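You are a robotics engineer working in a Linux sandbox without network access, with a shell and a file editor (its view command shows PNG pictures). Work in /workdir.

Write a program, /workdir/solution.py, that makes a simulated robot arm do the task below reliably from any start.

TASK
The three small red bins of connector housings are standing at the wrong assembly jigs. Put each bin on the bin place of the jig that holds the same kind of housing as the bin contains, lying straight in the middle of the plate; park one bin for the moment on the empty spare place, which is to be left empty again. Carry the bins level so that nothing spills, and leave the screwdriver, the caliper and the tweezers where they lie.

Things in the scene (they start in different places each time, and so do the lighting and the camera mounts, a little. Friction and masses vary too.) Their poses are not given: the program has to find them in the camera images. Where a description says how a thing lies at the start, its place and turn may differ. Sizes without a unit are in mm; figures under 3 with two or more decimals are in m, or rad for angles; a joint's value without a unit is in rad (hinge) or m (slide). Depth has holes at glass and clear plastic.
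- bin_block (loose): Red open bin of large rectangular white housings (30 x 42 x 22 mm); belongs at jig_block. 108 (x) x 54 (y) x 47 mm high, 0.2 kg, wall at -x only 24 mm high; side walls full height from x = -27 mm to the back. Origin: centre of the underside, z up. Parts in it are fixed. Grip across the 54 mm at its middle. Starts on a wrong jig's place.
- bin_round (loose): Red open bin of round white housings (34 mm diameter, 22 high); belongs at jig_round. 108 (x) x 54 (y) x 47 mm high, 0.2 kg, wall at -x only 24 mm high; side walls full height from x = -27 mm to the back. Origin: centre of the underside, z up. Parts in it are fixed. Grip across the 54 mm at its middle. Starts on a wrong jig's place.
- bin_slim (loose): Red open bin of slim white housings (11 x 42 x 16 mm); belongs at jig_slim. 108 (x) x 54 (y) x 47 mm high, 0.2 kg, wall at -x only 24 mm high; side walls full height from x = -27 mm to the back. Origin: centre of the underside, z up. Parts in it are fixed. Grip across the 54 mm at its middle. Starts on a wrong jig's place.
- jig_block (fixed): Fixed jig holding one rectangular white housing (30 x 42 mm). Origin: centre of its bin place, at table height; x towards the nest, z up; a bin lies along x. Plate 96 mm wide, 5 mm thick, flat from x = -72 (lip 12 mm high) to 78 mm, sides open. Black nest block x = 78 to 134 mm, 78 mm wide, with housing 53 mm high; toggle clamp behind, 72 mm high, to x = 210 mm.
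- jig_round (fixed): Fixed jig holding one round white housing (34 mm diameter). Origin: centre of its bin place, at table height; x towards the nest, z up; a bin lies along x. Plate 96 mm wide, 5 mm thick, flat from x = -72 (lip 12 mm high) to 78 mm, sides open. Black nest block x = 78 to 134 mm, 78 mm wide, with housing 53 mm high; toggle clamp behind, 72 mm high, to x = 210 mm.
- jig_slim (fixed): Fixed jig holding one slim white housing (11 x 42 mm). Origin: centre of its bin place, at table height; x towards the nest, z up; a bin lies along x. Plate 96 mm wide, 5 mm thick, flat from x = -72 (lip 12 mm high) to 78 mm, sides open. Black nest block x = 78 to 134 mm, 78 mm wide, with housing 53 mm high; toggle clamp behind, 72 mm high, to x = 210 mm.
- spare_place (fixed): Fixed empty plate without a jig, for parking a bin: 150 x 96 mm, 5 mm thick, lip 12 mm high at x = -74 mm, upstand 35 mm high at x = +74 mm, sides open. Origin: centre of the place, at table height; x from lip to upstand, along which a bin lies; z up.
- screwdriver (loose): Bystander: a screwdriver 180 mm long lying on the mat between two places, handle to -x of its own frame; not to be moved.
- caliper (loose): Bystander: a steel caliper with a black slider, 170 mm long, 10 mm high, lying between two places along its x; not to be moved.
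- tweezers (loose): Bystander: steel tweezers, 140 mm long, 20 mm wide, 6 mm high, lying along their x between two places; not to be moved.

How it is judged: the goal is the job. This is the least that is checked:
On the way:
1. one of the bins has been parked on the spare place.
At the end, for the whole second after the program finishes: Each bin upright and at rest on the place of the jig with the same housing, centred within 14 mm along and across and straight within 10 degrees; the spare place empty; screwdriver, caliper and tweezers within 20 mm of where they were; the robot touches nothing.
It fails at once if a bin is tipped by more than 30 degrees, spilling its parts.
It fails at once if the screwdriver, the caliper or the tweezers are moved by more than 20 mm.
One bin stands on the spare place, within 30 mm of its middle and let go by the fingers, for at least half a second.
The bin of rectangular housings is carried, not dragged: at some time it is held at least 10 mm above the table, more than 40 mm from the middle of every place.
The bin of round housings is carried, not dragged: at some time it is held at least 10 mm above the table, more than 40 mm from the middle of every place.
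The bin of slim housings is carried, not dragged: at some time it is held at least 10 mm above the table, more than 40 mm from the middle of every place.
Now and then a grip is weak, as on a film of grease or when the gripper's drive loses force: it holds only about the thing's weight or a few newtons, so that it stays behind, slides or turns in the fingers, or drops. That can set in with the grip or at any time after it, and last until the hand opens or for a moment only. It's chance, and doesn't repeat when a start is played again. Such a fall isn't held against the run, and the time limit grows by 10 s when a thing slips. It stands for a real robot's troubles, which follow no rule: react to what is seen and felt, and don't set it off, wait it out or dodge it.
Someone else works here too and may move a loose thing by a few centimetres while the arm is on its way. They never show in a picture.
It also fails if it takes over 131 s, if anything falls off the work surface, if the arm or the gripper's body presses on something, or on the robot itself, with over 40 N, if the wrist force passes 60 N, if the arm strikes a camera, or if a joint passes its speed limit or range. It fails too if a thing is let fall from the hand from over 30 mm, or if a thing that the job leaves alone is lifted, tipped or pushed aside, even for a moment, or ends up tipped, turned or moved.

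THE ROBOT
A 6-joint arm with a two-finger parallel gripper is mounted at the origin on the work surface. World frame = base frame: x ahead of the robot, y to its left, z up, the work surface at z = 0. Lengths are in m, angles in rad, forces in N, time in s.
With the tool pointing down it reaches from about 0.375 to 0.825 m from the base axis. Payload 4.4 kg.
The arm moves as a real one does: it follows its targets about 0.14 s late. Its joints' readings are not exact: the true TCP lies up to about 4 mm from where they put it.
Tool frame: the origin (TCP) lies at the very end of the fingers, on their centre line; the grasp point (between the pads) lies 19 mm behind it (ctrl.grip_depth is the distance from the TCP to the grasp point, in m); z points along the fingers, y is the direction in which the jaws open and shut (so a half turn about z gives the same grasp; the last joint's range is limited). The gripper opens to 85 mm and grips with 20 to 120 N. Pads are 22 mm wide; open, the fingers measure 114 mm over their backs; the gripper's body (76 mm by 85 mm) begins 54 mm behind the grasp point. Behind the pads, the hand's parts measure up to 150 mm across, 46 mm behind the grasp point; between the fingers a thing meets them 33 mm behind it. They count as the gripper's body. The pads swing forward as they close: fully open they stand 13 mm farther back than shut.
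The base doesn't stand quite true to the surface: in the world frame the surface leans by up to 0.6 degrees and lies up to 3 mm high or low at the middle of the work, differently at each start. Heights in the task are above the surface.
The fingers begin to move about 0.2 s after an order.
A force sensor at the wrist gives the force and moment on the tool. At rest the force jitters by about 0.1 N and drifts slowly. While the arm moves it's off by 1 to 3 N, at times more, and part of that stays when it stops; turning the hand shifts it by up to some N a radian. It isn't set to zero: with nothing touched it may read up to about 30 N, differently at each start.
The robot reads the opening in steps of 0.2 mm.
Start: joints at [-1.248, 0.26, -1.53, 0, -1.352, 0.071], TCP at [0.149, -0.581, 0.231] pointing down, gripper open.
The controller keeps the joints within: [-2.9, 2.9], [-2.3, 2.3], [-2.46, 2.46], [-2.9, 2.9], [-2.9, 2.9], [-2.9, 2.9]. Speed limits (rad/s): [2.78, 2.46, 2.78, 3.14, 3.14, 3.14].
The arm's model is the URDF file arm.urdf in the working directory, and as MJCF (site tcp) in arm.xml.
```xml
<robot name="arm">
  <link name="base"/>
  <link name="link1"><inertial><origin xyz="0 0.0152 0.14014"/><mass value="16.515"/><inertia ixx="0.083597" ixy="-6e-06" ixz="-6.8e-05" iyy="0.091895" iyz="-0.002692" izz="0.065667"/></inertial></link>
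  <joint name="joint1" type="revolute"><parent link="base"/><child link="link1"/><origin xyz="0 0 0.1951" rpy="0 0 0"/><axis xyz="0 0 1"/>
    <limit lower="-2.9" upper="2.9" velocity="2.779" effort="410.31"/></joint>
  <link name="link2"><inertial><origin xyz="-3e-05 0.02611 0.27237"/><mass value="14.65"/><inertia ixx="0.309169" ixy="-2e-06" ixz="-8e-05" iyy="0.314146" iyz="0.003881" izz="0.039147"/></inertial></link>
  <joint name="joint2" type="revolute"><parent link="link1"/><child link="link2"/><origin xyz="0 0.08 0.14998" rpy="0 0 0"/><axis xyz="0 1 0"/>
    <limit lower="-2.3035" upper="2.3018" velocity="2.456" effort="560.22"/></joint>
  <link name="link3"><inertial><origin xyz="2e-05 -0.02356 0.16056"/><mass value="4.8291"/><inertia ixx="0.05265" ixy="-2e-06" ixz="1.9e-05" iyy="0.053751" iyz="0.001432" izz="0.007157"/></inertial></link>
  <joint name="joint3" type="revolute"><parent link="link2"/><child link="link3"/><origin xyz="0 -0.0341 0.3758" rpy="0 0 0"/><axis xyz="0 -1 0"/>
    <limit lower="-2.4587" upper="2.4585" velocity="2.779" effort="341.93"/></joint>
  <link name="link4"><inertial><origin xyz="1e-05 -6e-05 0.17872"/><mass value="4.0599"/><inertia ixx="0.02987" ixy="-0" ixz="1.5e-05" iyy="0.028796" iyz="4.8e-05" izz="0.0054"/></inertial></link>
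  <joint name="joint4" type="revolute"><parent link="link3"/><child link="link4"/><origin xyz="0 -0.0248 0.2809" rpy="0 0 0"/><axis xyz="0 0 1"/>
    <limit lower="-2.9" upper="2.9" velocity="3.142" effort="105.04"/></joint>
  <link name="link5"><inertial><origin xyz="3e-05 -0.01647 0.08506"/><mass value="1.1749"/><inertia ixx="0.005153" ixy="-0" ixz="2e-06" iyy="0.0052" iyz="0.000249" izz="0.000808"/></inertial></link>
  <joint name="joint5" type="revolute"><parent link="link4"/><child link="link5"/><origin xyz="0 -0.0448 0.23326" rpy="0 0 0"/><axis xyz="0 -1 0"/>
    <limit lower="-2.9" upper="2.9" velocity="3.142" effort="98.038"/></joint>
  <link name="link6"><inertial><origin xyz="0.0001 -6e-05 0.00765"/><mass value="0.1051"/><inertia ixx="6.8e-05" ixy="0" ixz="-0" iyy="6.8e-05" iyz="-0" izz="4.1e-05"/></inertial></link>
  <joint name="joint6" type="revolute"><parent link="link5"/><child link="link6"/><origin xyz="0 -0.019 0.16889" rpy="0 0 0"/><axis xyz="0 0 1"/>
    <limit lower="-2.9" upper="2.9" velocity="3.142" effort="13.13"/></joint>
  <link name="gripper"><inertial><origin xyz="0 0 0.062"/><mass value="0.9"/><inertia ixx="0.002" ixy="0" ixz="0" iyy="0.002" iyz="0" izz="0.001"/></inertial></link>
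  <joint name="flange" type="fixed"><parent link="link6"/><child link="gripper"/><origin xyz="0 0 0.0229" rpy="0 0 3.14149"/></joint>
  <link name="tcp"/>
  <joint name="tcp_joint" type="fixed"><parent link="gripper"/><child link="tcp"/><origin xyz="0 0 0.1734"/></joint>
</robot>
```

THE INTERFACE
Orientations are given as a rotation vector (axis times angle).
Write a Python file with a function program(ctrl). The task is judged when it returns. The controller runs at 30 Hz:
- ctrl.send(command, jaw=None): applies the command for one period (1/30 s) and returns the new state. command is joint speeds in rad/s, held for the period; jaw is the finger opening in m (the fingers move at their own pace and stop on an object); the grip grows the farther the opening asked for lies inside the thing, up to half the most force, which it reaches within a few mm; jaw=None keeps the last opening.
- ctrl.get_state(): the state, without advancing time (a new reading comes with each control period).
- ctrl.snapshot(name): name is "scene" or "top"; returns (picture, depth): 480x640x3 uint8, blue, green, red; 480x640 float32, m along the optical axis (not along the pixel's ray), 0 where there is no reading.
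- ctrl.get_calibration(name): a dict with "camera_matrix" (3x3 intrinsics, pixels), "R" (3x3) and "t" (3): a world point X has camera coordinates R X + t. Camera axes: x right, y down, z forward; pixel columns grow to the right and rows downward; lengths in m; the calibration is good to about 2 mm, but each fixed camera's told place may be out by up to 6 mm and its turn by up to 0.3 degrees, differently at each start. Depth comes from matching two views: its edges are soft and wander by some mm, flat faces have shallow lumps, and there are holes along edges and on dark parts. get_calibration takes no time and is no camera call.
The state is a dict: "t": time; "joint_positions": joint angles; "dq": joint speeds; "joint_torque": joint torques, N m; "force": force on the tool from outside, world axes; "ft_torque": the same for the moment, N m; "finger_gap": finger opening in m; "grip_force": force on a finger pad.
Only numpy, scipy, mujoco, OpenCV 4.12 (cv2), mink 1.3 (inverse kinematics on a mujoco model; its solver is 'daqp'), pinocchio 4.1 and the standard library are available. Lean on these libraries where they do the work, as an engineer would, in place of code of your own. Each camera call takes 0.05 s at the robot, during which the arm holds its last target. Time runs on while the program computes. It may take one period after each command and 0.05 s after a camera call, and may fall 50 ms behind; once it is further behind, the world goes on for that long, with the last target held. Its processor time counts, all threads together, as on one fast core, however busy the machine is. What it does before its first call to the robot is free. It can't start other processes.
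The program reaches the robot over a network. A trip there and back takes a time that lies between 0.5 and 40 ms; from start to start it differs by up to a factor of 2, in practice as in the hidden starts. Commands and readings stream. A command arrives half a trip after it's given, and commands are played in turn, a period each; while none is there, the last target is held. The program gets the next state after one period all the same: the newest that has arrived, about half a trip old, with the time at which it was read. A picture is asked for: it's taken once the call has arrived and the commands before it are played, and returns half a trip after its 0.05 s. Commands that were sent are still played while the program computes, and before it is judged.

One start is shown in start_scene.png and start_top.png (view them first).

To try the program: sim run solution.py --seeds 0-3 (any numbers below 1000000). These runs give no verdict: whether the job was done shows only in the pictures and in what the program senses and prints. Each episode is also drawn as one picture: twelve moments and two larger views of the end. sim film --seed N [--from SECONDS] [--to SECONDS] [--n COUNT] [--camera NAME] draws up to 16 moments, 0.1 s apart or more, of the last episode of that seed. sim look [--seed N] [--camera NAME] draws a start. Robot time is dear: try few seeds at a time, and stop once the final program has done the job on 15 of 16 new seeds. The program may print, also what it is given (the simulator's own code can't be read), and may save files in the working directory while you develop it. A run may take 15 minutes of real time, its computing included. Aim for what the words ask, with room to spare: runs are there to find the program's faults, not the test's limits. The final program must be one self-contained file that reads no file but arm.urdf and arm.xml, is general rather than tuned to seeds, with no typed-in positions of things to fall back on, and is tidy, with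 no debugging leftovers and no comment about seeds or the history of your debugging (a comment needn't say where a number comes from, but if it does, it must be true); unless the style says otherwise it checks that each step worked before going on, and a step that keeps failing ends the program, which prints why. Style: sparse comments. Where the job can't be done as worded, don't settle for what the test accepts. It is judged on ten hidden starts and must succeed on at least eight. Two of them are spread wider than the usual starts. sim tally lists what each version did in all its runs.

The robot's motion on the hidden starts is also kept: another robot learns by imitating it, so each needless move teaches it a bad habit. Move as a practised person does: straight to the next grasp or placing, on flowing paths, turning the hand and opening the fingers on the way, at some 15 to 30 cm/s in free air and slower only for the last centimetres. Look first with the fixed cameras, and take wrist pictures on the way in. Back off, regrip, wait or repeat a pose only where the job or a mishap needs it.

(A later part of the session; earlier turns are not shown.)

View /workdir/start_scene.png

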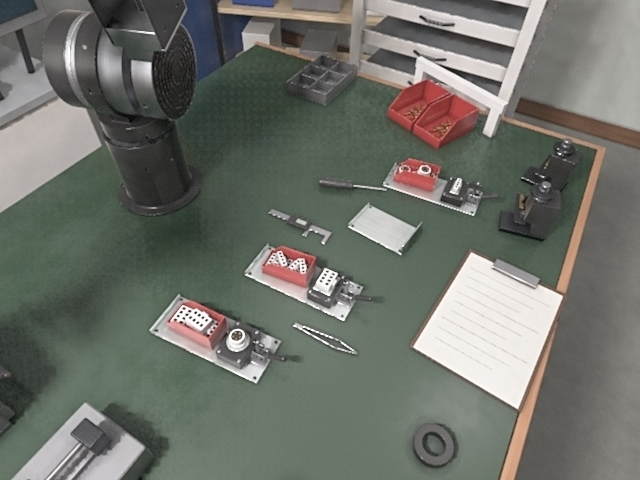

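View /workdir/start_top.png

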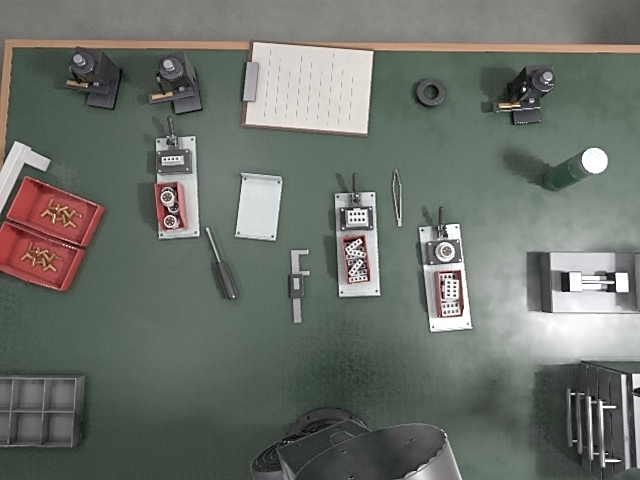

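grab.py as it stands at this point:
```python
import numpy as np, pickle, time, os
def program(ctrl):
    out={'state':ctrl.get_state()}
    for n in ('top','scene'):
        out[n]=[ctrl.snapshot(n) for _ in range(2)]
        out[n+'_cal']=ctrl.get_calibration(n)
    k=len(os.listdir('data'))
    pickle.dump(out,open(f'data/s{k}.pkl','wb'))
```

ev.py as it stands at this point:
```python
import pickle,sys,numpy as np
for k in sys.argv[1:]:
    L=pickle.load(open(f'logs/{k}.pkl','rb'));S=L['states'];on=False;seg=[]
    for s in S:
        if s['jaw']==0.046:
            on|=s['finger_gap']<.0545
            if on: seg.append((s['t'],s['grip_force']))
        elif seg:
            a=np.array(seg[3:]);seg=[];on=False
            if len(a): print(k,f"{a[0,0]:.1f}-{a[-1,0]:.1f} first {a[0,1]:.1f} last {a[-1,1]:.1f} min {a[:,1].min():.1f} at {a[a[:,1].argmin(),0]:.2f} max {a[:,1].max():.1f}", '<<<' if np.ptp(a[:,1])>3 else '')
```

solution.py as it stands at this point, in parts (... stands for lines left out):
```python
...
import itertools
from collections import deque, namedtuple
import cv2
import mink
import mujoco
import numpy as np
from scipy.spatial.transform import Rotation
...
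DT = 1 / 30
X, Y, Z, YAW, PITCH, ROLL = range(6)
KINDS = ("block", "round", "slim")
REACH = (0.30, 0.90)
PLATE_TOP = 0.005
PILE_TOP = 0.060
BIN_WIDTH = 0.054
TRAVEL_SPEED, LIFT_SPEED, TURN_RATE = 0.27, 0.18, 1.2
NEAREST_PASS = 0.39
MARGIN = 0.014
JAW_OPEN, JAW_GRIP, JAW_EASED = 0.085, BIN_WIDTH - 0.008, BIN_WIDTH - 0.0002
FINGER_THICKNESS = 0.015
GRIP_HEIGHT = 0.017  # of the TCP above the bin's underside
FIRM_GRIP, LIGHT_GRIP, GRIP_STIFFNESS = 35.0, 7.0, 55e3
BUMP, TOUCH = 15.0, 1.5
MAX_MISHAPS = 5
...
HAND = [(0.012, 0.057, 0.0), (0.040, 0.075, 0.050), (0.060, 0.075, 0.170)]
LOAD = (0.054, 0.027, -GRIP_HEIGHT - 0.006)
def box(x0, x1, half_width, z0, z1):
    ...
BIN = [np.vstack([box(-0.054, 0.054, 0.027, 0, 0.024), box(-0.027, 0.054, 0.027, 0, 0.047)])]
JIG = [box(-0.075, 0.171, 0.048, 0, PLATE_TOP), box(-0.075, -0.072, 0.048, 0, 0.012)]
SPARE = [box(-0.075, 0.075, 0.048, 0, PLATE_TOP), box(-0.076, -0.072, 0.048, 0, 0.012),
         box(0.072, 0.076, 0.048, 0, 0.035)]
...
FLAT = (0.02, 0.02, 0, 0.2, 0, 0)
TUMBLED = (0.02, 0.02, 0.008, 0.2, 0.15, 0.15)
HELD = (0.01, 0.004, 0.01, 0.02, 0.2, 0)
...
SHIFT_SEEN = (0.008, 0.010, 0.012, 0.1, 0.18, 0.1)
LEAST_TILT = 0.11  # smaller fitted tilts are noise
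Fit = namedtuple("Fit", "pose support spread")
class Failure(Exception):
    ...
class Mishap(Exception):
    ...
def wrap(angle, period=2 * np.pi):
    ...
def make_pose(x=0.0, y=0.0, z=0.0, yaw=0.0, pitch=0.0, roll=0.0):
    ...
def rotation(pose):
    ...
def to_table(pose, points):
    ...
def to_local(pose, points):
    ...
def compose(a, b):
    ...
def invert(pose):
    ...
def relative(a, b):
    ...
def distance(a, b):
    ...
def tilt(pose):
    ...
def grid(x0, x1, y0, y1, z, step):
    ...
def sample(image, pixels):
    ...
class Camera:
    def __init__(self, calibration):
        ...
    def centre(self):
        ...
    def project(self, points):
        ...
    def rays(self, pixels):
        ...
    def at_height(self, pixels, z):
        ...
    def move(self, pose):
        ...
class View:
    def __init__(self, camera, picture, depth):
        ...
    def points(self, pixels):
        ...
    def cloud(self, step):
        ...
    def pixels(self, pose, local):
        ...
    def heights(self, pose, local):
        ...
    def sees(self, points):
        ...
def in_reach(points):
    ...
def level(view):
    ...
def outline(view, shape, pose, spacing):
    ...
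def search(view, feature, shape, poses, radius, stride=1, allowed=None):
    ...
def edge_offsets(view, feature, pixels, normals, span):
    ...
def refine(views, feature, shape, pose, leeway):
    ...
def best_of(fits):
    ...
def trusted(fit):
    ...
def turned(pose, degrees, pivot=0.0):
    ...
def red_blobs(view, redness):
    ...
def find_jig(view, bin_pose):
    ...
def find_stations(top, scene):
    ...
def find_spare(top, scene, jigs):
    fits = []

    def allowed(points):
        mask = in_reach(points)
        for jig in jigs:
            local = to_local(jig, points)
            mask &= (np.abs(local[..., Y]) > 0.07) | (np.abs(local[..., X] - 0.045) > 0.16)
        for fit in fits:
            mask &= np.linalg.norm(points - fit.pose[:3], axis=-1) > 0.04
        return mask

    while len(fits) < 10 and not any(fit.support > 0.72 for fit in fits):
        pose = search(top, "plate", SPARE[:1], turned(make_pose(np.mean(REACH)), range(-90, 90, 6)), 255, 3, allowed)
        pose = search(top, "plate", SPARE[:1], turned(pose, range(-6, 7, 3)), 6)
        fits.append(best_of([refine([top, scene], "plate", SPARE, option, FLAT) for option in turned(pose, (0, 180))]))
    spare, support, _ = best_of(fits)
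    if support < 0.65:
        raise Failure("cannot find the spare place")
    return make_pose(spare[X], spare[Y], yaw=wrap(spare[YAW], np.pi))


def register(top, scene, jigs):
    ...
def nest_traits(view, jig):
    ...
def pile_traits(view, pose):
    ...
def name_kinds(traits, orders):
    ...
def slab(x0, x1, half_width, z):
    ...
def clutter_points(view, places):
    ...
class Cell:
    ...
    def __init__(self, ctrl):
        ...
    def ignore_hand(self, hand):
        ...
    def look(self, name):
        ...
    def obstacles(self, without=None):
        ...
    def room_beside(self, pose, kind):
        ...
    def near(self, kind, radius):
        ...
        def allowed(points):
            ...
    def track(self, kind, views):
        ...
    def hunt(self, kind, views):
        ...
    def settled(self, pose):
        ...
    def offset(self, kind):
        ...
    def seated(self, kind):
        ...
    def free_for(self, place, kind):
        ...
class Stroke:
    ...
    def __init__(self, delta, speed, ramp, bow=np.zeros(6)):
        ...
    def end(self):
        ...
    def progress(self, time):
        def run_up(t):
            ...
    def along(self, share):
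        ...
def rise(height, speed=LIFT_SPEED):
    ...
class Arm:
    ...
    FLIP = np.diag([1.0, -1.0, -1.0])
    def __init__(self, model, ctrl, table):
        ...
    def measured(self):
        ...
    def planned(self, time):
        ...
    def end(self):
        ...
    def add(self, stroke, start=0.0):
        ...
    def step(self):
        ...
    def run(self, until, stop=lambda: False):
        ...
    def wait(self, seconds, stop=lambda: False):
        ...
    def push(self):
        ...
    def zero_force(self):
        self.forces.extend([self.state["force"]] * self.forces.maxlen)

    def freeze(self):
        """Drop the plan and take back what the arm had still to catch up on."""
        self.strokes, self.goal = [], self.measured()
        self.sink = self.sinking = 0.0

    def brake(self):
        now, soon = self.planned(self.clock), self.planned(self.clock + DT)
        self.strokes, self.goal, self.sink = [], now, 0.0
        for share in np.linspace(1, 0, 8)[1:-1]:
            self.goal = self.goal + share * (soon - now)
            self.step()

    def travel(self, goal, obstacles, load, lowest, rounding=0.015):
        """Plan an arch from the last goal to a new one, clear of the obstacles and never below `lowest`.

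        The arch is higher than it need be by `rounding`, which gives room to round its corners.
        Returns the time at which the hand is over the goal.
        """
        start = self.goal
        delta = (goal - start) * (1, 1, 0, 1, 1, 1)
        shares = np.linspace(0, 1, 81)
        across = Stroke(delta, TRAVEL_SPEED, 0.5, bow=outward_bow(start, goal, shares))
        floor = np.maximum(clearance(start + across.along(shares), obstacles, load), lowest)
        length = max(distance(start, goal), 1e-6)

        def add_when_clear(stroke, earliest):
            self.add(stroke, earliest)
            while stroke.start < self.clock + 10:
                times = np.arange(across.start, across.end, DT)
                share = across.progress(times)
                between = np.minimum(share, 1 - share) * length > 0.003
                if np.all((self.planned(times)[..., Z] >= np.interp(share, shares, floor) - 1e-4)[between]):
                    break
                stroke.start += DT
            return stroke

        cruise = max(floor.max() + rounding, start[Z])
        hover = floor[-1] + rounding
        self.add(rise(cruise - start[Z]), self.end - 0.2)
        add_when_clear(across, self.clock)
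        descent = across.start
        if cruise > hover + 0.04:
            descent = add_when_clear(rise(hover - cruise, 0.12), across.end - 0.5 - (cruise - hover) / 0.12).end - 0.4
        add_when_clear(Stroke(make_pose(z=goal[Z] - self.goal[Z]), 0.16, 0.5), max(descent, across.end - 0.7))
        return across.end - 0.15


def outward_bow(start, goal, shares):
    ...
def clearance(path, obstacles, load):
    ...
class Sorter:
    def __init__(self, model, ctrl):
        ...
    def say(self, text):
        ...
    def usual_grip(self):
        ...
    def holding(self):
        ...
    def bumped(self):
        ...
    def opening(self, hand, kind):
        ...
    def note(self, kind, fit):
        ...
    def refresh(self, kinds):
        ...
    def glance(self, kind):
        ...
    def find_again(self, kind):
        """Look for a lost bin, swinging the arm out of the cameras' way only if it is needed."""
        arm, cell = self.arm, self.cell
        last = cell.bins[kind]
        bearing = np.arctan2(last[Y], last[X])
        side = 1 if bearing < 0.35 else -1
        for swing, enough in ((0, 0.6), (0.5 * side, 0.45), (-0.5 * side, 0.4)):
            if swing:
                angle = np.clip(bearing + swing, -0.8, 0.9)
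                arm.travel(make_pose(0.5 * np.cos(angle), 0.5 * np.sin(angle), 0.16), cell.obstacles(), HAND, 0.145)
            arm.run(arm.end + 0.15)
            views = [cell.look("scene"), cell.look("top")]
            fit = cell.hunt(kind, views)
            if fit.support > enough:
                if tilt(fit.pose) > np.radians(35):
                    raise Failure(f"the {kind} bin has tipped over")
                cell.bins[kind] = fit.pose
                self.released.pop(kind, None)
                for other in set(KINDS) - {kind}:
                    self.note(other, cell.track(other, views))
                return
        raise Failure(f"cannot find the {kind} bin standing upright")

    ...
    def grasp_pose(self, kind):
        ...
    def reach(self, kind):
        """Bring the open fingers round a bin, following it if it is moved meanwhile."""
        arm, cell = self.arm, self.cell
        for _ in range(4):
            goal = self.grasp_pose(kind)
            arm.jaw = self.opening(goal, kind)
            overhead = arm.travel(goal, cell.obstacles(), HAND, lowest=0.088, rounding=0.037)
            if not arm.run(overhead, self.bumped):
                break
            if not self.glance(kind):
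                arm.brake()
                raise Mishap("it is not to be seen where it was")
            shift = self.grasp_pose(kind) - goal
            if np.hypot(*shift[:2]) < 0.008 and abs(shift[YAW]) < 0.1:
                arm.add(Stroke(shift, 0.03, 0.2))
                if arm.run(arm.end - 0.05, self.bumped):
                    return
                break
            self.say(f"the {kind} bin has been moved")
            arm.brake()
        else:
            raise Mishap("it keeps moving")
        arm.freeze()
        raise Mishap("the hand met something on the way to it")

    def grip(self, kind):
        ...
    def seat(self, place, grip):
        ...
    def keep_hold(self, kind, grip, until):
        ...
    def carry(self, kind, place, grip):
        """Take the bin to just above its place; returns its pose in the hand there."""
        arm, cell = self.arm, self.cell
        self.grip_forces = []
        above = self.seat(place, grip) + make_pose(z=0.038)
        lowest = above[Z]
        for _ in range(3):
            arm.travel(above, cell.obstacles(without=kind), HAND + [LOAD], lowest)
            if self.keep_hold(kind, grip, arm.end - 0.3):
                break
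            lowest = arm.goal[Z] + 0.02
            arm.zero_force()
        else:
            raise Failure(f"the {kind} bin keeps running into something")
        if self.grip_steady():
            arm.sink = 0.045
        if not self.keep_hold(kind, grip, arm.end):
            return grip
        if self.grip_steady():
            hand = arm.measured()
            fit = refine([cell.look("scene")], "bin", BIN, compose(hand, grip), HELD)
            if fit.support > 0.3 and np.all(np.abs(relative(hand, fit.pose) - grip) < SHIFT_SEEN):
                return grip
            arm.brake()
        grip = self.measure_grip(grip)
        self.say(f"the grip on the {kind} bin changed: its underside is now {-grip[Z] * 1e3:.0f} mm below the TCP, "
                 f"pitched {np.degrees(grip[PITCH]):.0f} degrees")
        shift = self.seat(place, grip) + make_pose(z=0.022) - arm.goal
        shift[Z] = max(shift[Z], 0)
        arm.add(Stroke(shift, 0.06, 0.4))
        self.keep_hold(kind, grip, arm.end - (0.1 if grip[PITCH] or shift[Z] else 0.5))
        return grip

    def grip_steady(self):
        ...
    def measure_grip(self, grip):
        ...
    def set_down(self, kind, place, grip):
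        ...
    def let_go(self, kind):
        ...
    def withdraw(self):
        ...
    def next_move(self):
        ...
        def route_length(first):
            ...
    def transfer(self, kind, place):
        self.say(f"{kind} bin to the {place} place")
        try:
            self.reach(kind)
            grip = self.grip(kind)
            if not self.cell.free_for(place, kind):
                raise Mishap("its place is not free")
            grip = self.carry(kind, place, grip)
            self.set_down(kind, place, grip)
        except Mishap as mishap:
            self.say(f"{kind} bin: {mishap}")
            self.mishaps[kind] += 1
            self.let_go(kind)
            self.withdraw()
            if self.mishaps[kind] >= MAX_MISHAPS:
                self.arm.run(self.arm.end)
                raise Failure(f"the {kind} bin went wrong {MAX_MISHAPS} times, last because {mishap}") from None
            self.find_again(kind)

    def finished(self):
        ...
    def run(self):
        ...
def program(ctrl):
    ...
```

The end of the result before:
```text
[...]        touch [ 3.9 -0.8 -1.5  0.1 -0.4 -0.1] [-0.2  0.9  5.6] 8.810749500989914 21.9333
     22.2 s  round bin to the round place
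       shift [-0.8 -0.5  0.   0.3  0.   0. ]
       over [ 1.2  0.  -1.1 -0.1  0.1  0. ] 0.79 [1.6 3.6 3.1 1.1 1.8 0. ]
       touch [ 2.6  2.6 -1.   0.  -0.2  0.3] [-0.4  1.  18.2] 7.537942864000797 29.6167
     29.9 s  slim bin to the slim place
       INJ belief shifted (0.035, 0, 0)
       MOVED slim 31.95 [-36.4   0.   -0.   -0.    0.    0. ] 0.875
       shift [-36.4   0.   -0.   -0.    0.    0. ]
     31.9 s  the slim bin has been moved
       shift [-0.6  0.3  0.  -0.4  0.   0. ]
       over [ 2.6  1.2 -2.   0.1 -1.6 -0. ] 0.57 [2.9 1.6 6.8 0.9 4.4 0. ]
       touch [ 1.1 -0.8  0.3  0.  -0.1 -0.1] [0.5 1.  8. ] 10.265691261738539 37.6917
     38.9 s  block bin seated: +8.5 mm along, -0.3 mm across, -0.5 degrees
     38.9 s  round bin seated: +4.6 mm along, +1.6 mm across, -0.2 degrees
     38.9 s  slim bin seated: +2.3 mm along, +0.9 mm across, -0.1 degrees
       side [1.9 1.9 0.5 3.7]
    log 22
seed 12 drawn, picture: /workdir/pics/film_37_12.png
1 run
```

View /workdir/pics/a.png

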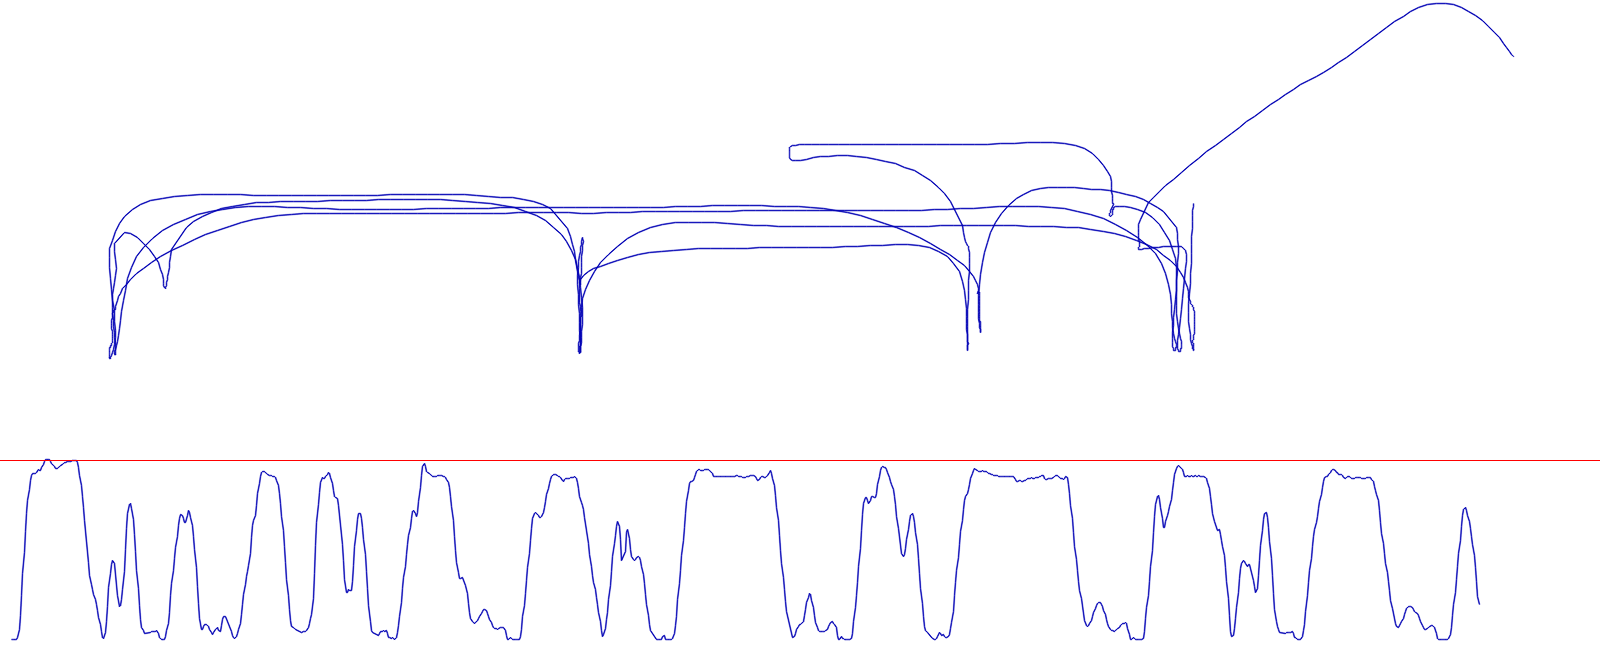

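```bash
cd /workdir; python3 - <<'E'
s=open('src.py').read()
def rep(a,b):
    global s
    assert s.count(a)==1,a
    s=s.replace(a,b)
rep('cruise = max(floor.max() + rounding, start[Z])','''climb = max(floor.max() - start[Z], 0)
        cruise = start[Z] + climb + min(rounding, climb)''')
rep('''    def brake(self):
        now, soon = self.planned(self.clock), self.planned(self.clock + DT)
        self.strokes, self.goal, self.sink = [], now, 0.0
        for share in np.linspace(1, 0, 8)[1:-1]:
            self.goal = self.goal + share * (soon - now)
''','''    def halt(self):
        self.goal, self.strokes = self.planned(self.clock), []
        self.sink = self.sinking = 0.0

    def brake(self):
        stride = self.planned(self.clock + DT) - self.planned(self.clock)
        self.halt()
        for share in np.linspace(1, 0, 8)[1:-1]:
            self.goal = self.goal + share * stride
''')
rep('''                arm.brake()
                raise Mishap("it is not''','''                arm.halt()
                raise Mishap("it is not''')
rep('''been moved")
            arm.brake()''','''been moved")
            arm.halt()''')
rep('''                return grip
            arm.brake()''','''                return grip
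            arm.halt()
            arm.wait(0.15)''')
rep('lowest=0.088, rounding=0.037','lowest=0.09, rounding=0.035')
rep('''            if fit.support > enough:
''','''            on_a_place = any(distance(fit.pose, place) < 0.018 for place in cell.places.values())
            if fit.support > enough or (trusted(fit) and on_a_place and tilt(fit.pose) == 0):
''')
open('src.py','w').write(s)
E
grep -v '#DBG' src.py > solution.py; awk 'length>120' solution.py; sim run solution.py --seeds 100-103 | grep -v 'bin to the'
```

```text
seed 100: ran (30.47 s, 0.25 s of it while the program computed)
  peaks (forces smoothed over 0.04 s; joint_speed as a share of its limit): {'wrist_N': 26.42, 'joint_speed': 0.29}
  printed:
      5.7 s  the grip on the slim bin changed: its underside is now 23 mm below the TCP, pitched 0 degrees
     29.1 s  block bin seated: +2.3 mm along, +1.1 mm across, -0.8 degrees
     29.1 s  round bin seated: +3.1 mm along, -0.8 mm across, -0.5 degrees
     29.1 s  slim bin seated: +0.5 mm along, +0.7 mm across, -1.8 degrees
seed 101: ran (32.31 s, 0.23 s of it while the program computed)
  peaks (forces smoothed over 0.04 s; joint_speed as a share of its limit): {'wrist_N': 15.67, 'joint_speed': 0.29}
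  printed:
     28.1 s  the grip on the slim bin changed: its underside is now 16 mm below the TCP, pitched 0 degrees
     30.9 s  block bin seated: +3.2 mm along, -0.4 mm across, -0.5 degrees
     30.9 s  round bin seated: +4.7 mm along, -1.0 mm across, -0.5 degrees
     30.9 s  slim bin seated: +0.2 mm along, -0.7 mm across, -0.3 degrees
seed 102: ran (32.78 s, 1.2 s of it while the program computed)
  peaks (forces smoothed over 0.04 s; joint_speed as a share of its limit): {'wrist_N': 19.76, 'joint_speed': 0.24}
  printed:
     31.4 s  block bin seated: +2.3 mm along, -0.3 mm across, -0.3 degrees
     31.4 s  round bin seated: +3.3 mm along, -0.1 mm across, -0.8 degrees
     31.4 s  slim bin seated: +2.6 mm along, -1.5 mm across, +0.0 degrees
seed 103: ran (34.28 s, 1.25 s of it while the program computed)
  peaks (forces smoothed over 0.04 s; joint_speed as a share of its limit): {'wrist_N': 18.82, 'joint_speed': 0.24}
  printed:
     32.9 s  block bin seated: +1.2 mm along, -0.1 mm across, -0.7 degrees
     32.9 s  round bin seated: +4.4 mm along, +0.5 mm across, -0.4 degrees
     32.9 s  slim bin seated: +3.0 mm along, +0.3 mm across, +1.0 degrees
seed 100 drawn, picture: /workdir/pics/film_41_100.png
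seed 101 drawn, picture: /workdir/pics/film_41_101.png
seed 102 drawn, picture: /workdir/pics/film_41_102.png
seed 103 drawn, picture: /workdir/pics/film_41_103.png
4 run
```

```bash
cd /workdir; sim run solution.py --seeds 104-109 > o1.txt; awk '/bin to the/{if(!f)print;f=1;next}/^seed/{f=0}{print}' o1.txt | grep -v printed; python3 -c "
import cv2,numpy as np,glob
I=[cv2.imread(glob.glob(f'pics/film_*_{s}.png')[0])[675:,:600][60:330,90:560] for s in range(100,110)]
I=[cv2.resize(i,None,fx=1.4,fy=1.4,interpolation=cv2.INTER_CUBIC) for i in I];I+=[0*I[0]]*2
cv2.imwrite('pics/a.png',np.vstack([np.hstack(I[i:i+3]) for i in range(0,12,3)]))"
```

View /workdir/pics/a.png

```text
seed 104: ran (29.6 s, 0.23 s of it while the program computed)
  peaks (forces smoothed over 0.04 s; joint_speed as a share of its limit): {'wrist_N': 13.79, 'joint_speed': 0.21}
      0.3 s  round bin to the spare place
     28.2 s  block bin seated: -0.0 mm along, -0.0 mm across, -0.4 degrees
     28.2 s  round bin seated: +3.0 mm along, -0.6 mm across, -0.2 degrees
     28.2 s  slim bin seated: +4.1 mm along, -1.3 mm across, -0.3 degrees
seed 105: ran (29.1 s, 0.14 s of it while the program computed)
  peaks (forces smoothed over 0.04 s; joint_speed as a share of its limit): {'wrist_N': 17.6, 'joint_speed': 0.23}
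      0.3 s  slim bin to the spare place
     27.7 s  block bin seated: -0.6 mm along, -1.2 mm across, -1.1 degrees
     27.7 s  round bin seated: +3.0 mm along, +1.5 mm across, -0.2 degrees
     27.7 s  slim bin seated: +0.5 mm along, -0.1 mm across, -0.2 degrees
seed 106: ran (31.82 s, 0.25 s of it while the program computed)
  peaks (forces smoothed over 0.04 s; joint_speed as a share of its limit): {'wrist_N': 27.71, 'joint_speed': 0.23}
      0.4 s  round bin to the spare place
     30.4 s  block bin seated: +1.4 mm along, +1.8 mm across, -0.3 degrees
     30.4 s  round bin seated: +1.8 mm along, +1.5 mm across, -1.1 degrees
     30.4 s  slim bin seated: +1.2 mm along, +2.9 mm across, -0.4 degrees
seed 107: ran (31.97 s, 0.24 s of it while the program computed)
  peaks (forces smoothed over 0.04 s; joint_speed as a share of its limit): {'wrist_N': 24.77, 'joint_speed': 0.28}
      0.4 s  slim bin to the spare place
     30.5 s  block bin seated: +3.5 mm along, -2.0 mm across, -0.4 degrees
     30.5 s  round bin seated: +2.7 mm along, +1.6 mm across, -0.3 degrees
     30.5 s  slim bin seated: +3.3 mm along, +1.0 mm across, +0.3 degrees
seed 108: ran (33.11 s, 0.31 s of it while the program computed)
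  peaks (forces smoothed over 0.04 s; joint_speed as a share of its limit): {'wrist_N': 28.49, 'joint_speed': 0.26}
      0.4 s  block bin to the spare place
      7.6 s  the grip on the block bin changed: its underside is now 18 mm below the TCP, pitched -0 degrees
     31.7 s  block bin seated: +3.6 mm along, -3.0 mm across, -1.2 degrees
     31.7 s  round bin seated: +2.3 mm along, -2.9 mm across, -0.1 degrees
     31.7 s  slim bin seated: -0.6 mm along, -0.2 mm across, -0.5 degrees
seed 109: ran (32.75 s, 0.41 s of it while the program computed)
  peaks (forces smoothed over 0.04 s; joint_speed as a share of its limit): {'wrist_N': 14.13, 'joint_speed': 0.2}
      0.5 s  round bin to the spare place
     31.3 s  block bin seated: +2.2 mm along, +1.1 mm across, +0.3 degrees
     31.3 s  round bin seated: +3.9 mm along, +1.9 mm across, -0.3 degrees
     31.3 s  slim bin seated: +3.4 mm along, -1.6 mm across, -0.2 degrees
seed 104 drawn, picture: /workdir/pics/film_47_104.png
seed 105 drawn, picture: /workdir/pics/film_47_105.png
seed 106 drawn, picture: /workdir/pics/film_47_106.png
seed 107 drawn, picture: /workdir/pics/film_47_107.png
seed 108 drawn, picture: /workdir/pics/film_47_108.png
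seed 109 drawn, picture: /workdir/pics/film_47_109.png
6 run
```

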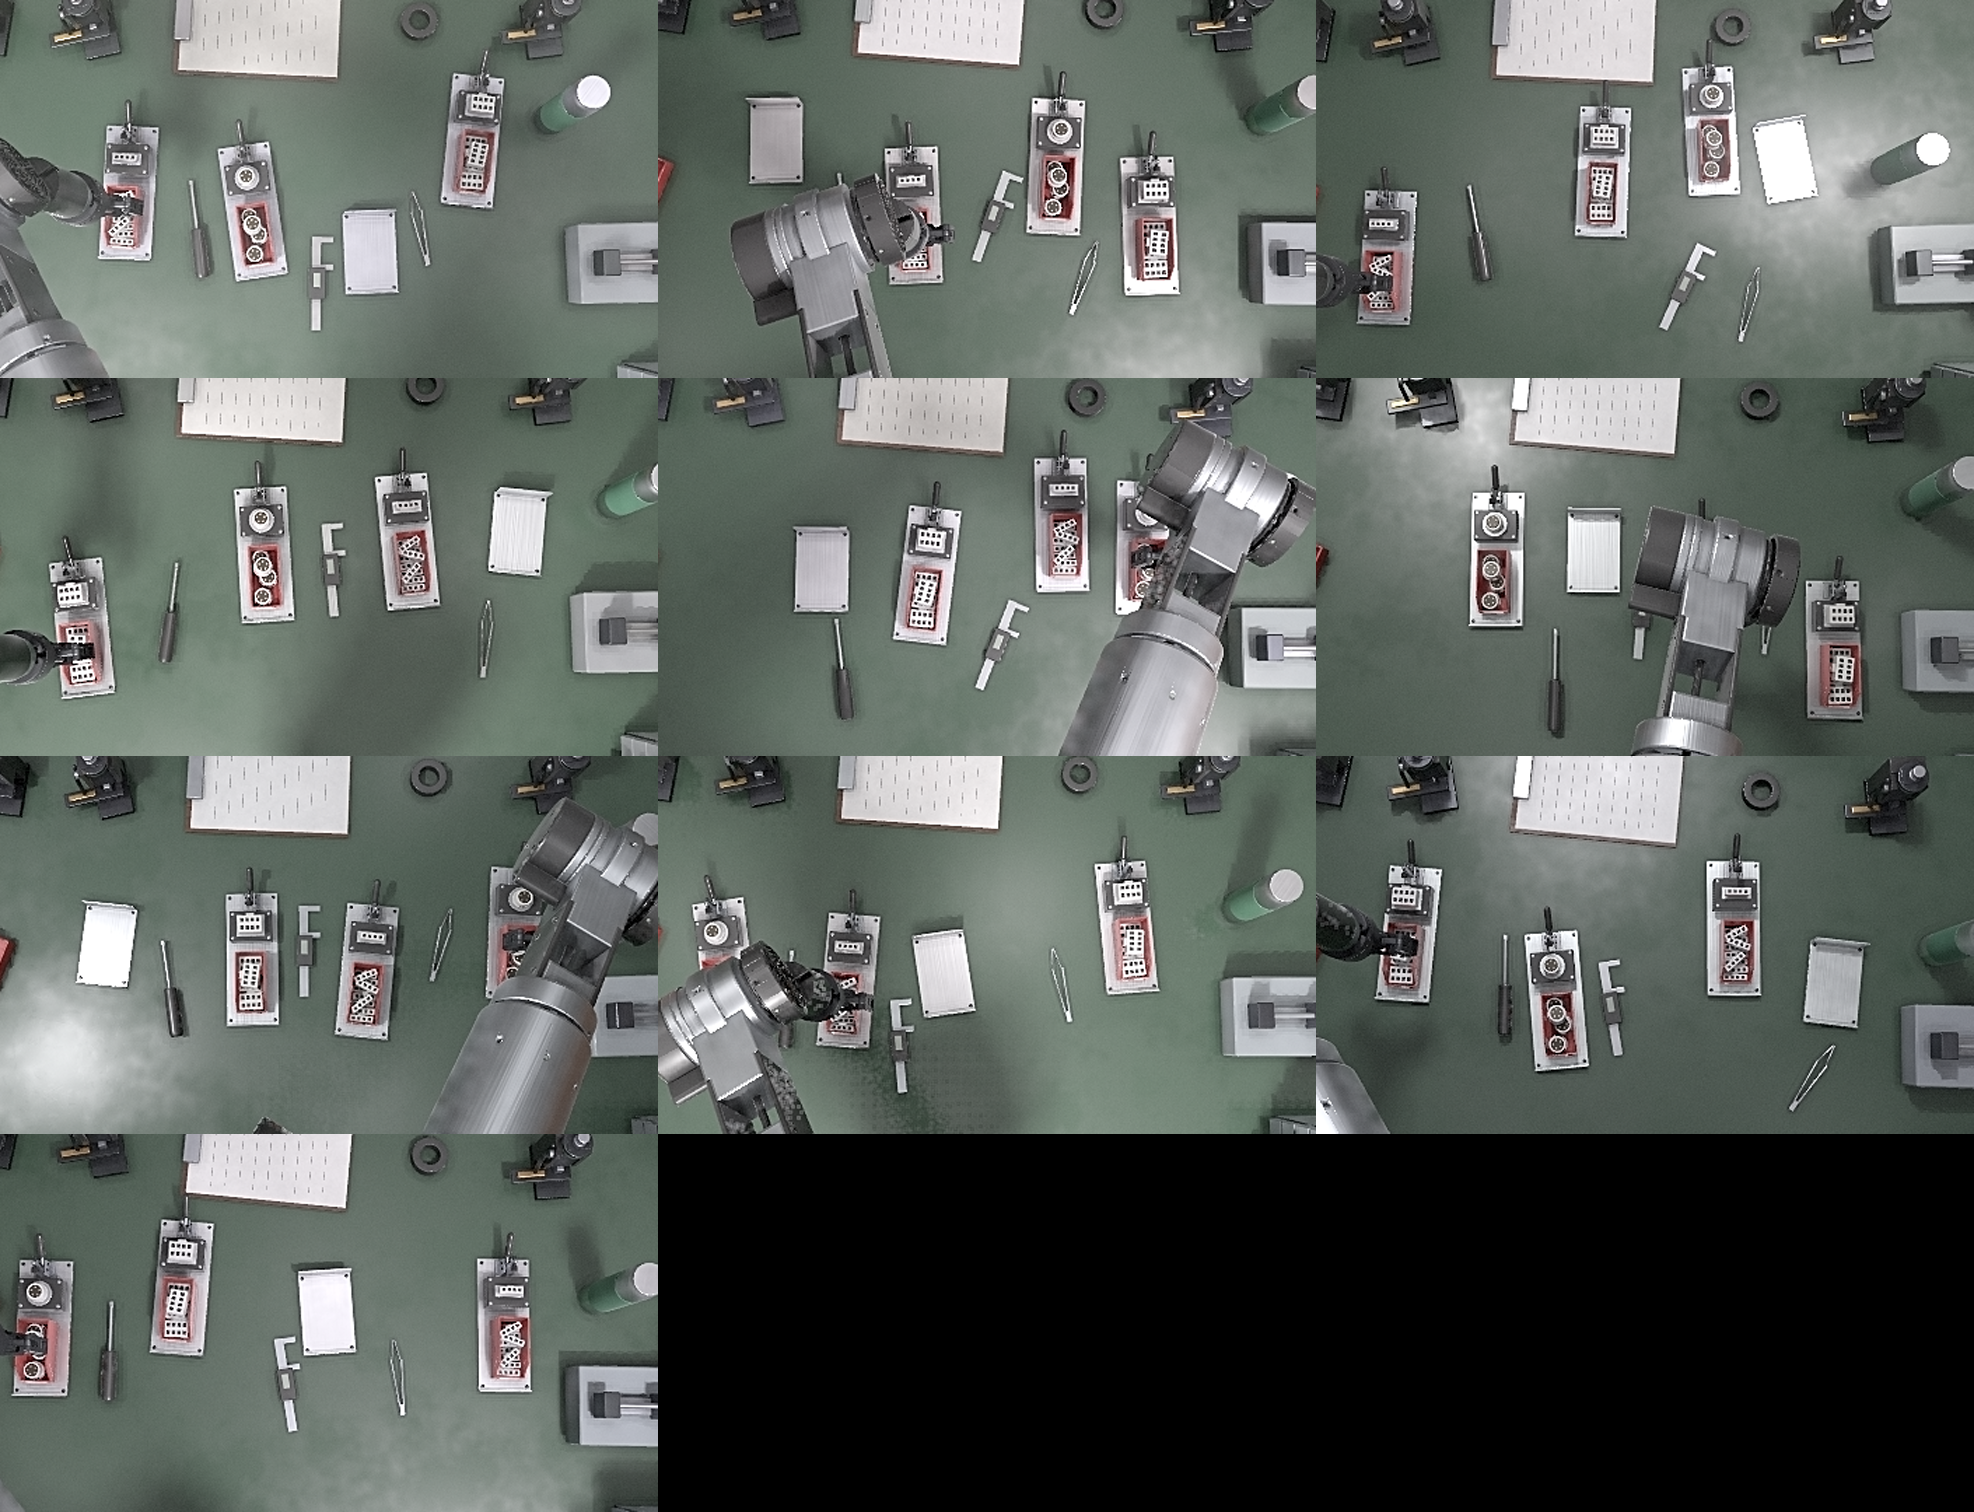

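```bash
cd /workdir; sim run grab.py --seeds 102-102 >/dev/null; sim run grab.py --seeds 103-103 >/dev/null; cat > t7.py <<'E'
src=open('src.py').read().replace("    spare, support, _ = best_of(fits)\n","    spare, support, _ = best_of(fits)\n    print([(round(float(f.support),2),round(float(refine([top],'plate',SPARE,f.pose,FLAT).support),2)) for f in fits],spare*S)\n").replace('fit.support > 0.72','fit.support > 2').replace('len(fits) < 10','len(fits) < 5')
exec(src)
import pickle,glob
class C:
    def __init__(s,c,p): s.c,s.p=c,p
    def get_calibration(s,n): return s.c[n]
    def snapshot(s,n): return s.p[n]
for k in range(14):
    d=pickle.load(open(f'data/s{k}.pkl','rb'));Cell(C({n:d[n+'_cal'] for n in('top','scene')},{n:d[n][0] for n in('top','scene')}))
for k in range(13,21):
    L=pickle.load(open(f'logs/{k}.pkl','rb'));Cell(C(L['cal'],{p[0]:p[3] for p in L['pics'][:2]}))
E
python3 t7.py
```

```text
[(0.89, 1.0), (0.25, 0.43), (0.37, 0.36), (0.54, 0.61), (0.34, 0.42)] [516.1   4.4  -0.   -5.6   0.    0. ]
[(0.73, 0.9), (0.23, 0.43), (0.29, 0.5), (0.07, 0.21), (0.55, 0.61)] [ 566.  -416.3   -0.    -0.4    0.     0. ]
[(0.79, 0.96), (0.3, 0.44), (0.25, 0.31), (0.49, 0.5), (0.44, 0.37)] [428.9 336.6  -0.    7.9   0.    0. ]
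[(0.88, 0.98), (0.1, 0.22), (0.53, 0.6), (0.1, 0.21), (0.1, 0.28)] [638.2  84.1  -0.   -2.4   0.    0. ]
[(0.9, 0.98), (0.38, 0.37), (0.22, 0.41), (0.42, 0.45), (0.1, 0.22)] [411.1 277.7  -0.    2.3   0.    0. ]
[(0.89, 0.97), (0.24, 0.42), (0.44, 0.53), (0.15, 0.45), (0.55, 0.62)] [ 413.4 -409.8   -0.     1.2    0.     0. ]
[(0.77, 1.0), (0.18, 0.47), (0.36, 0.39), (0.52, 0.55), (0.23, 0.31)] [549.3  18.4  -0.    5.7   0.    0. ]
[(0.85, 1.0), (0.1, 0.18), (0.25, 0.36), (0.22, 0.43), (0.56, 0.63)] [533.2 250.9  -0.    5.1   0.    0. ]
[(0.9, 0.97), (0.11, 0.22), (0.08, 0.19), (0.16, 0.25), (0.39, 0.38)] [387.9 397.5  -0.   -1.4   0.    0. ]
[(0.83, 0.97), (0.2, 0.18), (0.34, 0.42), (0.07, 0.19), (0.49, 0.5)] [ 611.7 -374.8   -0.     7.3    0.     0. ]
[(0.85, 1.0), (0.25, 0.49), (0.55, 0.64), (0.34, 0.44), (0.37, 0.51)] [468.8 -37.9  -0.    4.8   0.    0. ]
[(0.84, 1.0), (0.12, 0.24), (0.53, 0.58), (0.54, 0.62), (0.47, 0.62)] [ 490.5 -284.8   -0.     5.2    0.     0. ]
[(0.71, 0.95), (0.17, 0.22), (0.12, 0.24), (0.53, 0.62), (0.33, 0.25)] [ 607.2 -327.2   -0.     8.6    0.     0. ]
[(0.68, 0.98), (0.29, 0.43), (0.33, 0.36), (0.26, 0.34), (0.47, 0.42)] [ 584.  -394.9   -0.    -6.2    0.     0. ]
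[(0.83, 0.95), (0.1, 0.21), (0.14, 0.28), (0.07, 0.16), (0.26, 0.3)] [ 554.4 -352.    -0.     0.3    0.     0. ]
[(0.91, 1.0), (0.16, 0.25), (0.23, 0.21), (0.32, 0.23), (0.54, 0.61)] [521.   86.9  -0.   -1.    0.    0. ]
[(0.85, 0.99), (0.2, 0.45), (0.18, 0.26), (0.24, 0.24), (0.06, 0.15)] [ 570.  -332.8   -0.    -1.6    0.     0. ]
[(0.85, 0.95), (0.08, 0.23), (0.13, 0.28), (0.36, 0.39), (0.56, 0.62)] [ 514.1 -302.    -0.     6.7    0.     0. ]
[(0.9, 1.0), (0.62, 0.68), (0.11, 0.15), (0.26, 0.27), (0.19, 0.29)] [562.3   0.2  -0.    8.4   0.    0. ]
[(0.89, 1.0), (0.19, 0.47), (0.29, 0.32), (0.08, 0.19), (0.14, 0.21)] [439.3 146.5  -0.   -7.9   0.    0. ]
[(0.89, 0.98), (0.11, 0.26), (0.43, 0.5), (0.13, 0.33), (0.57, 0.62)] [628.4 170.9  -0.   -8.1   0.    0. ]
[(0.93, 1.0), (0.07, 0.09), (0.49, 0.52), (0.18, 0.28), (0.54, 0.59)] [597.9 134.3  -0.    2.5   0.    0. ]
```

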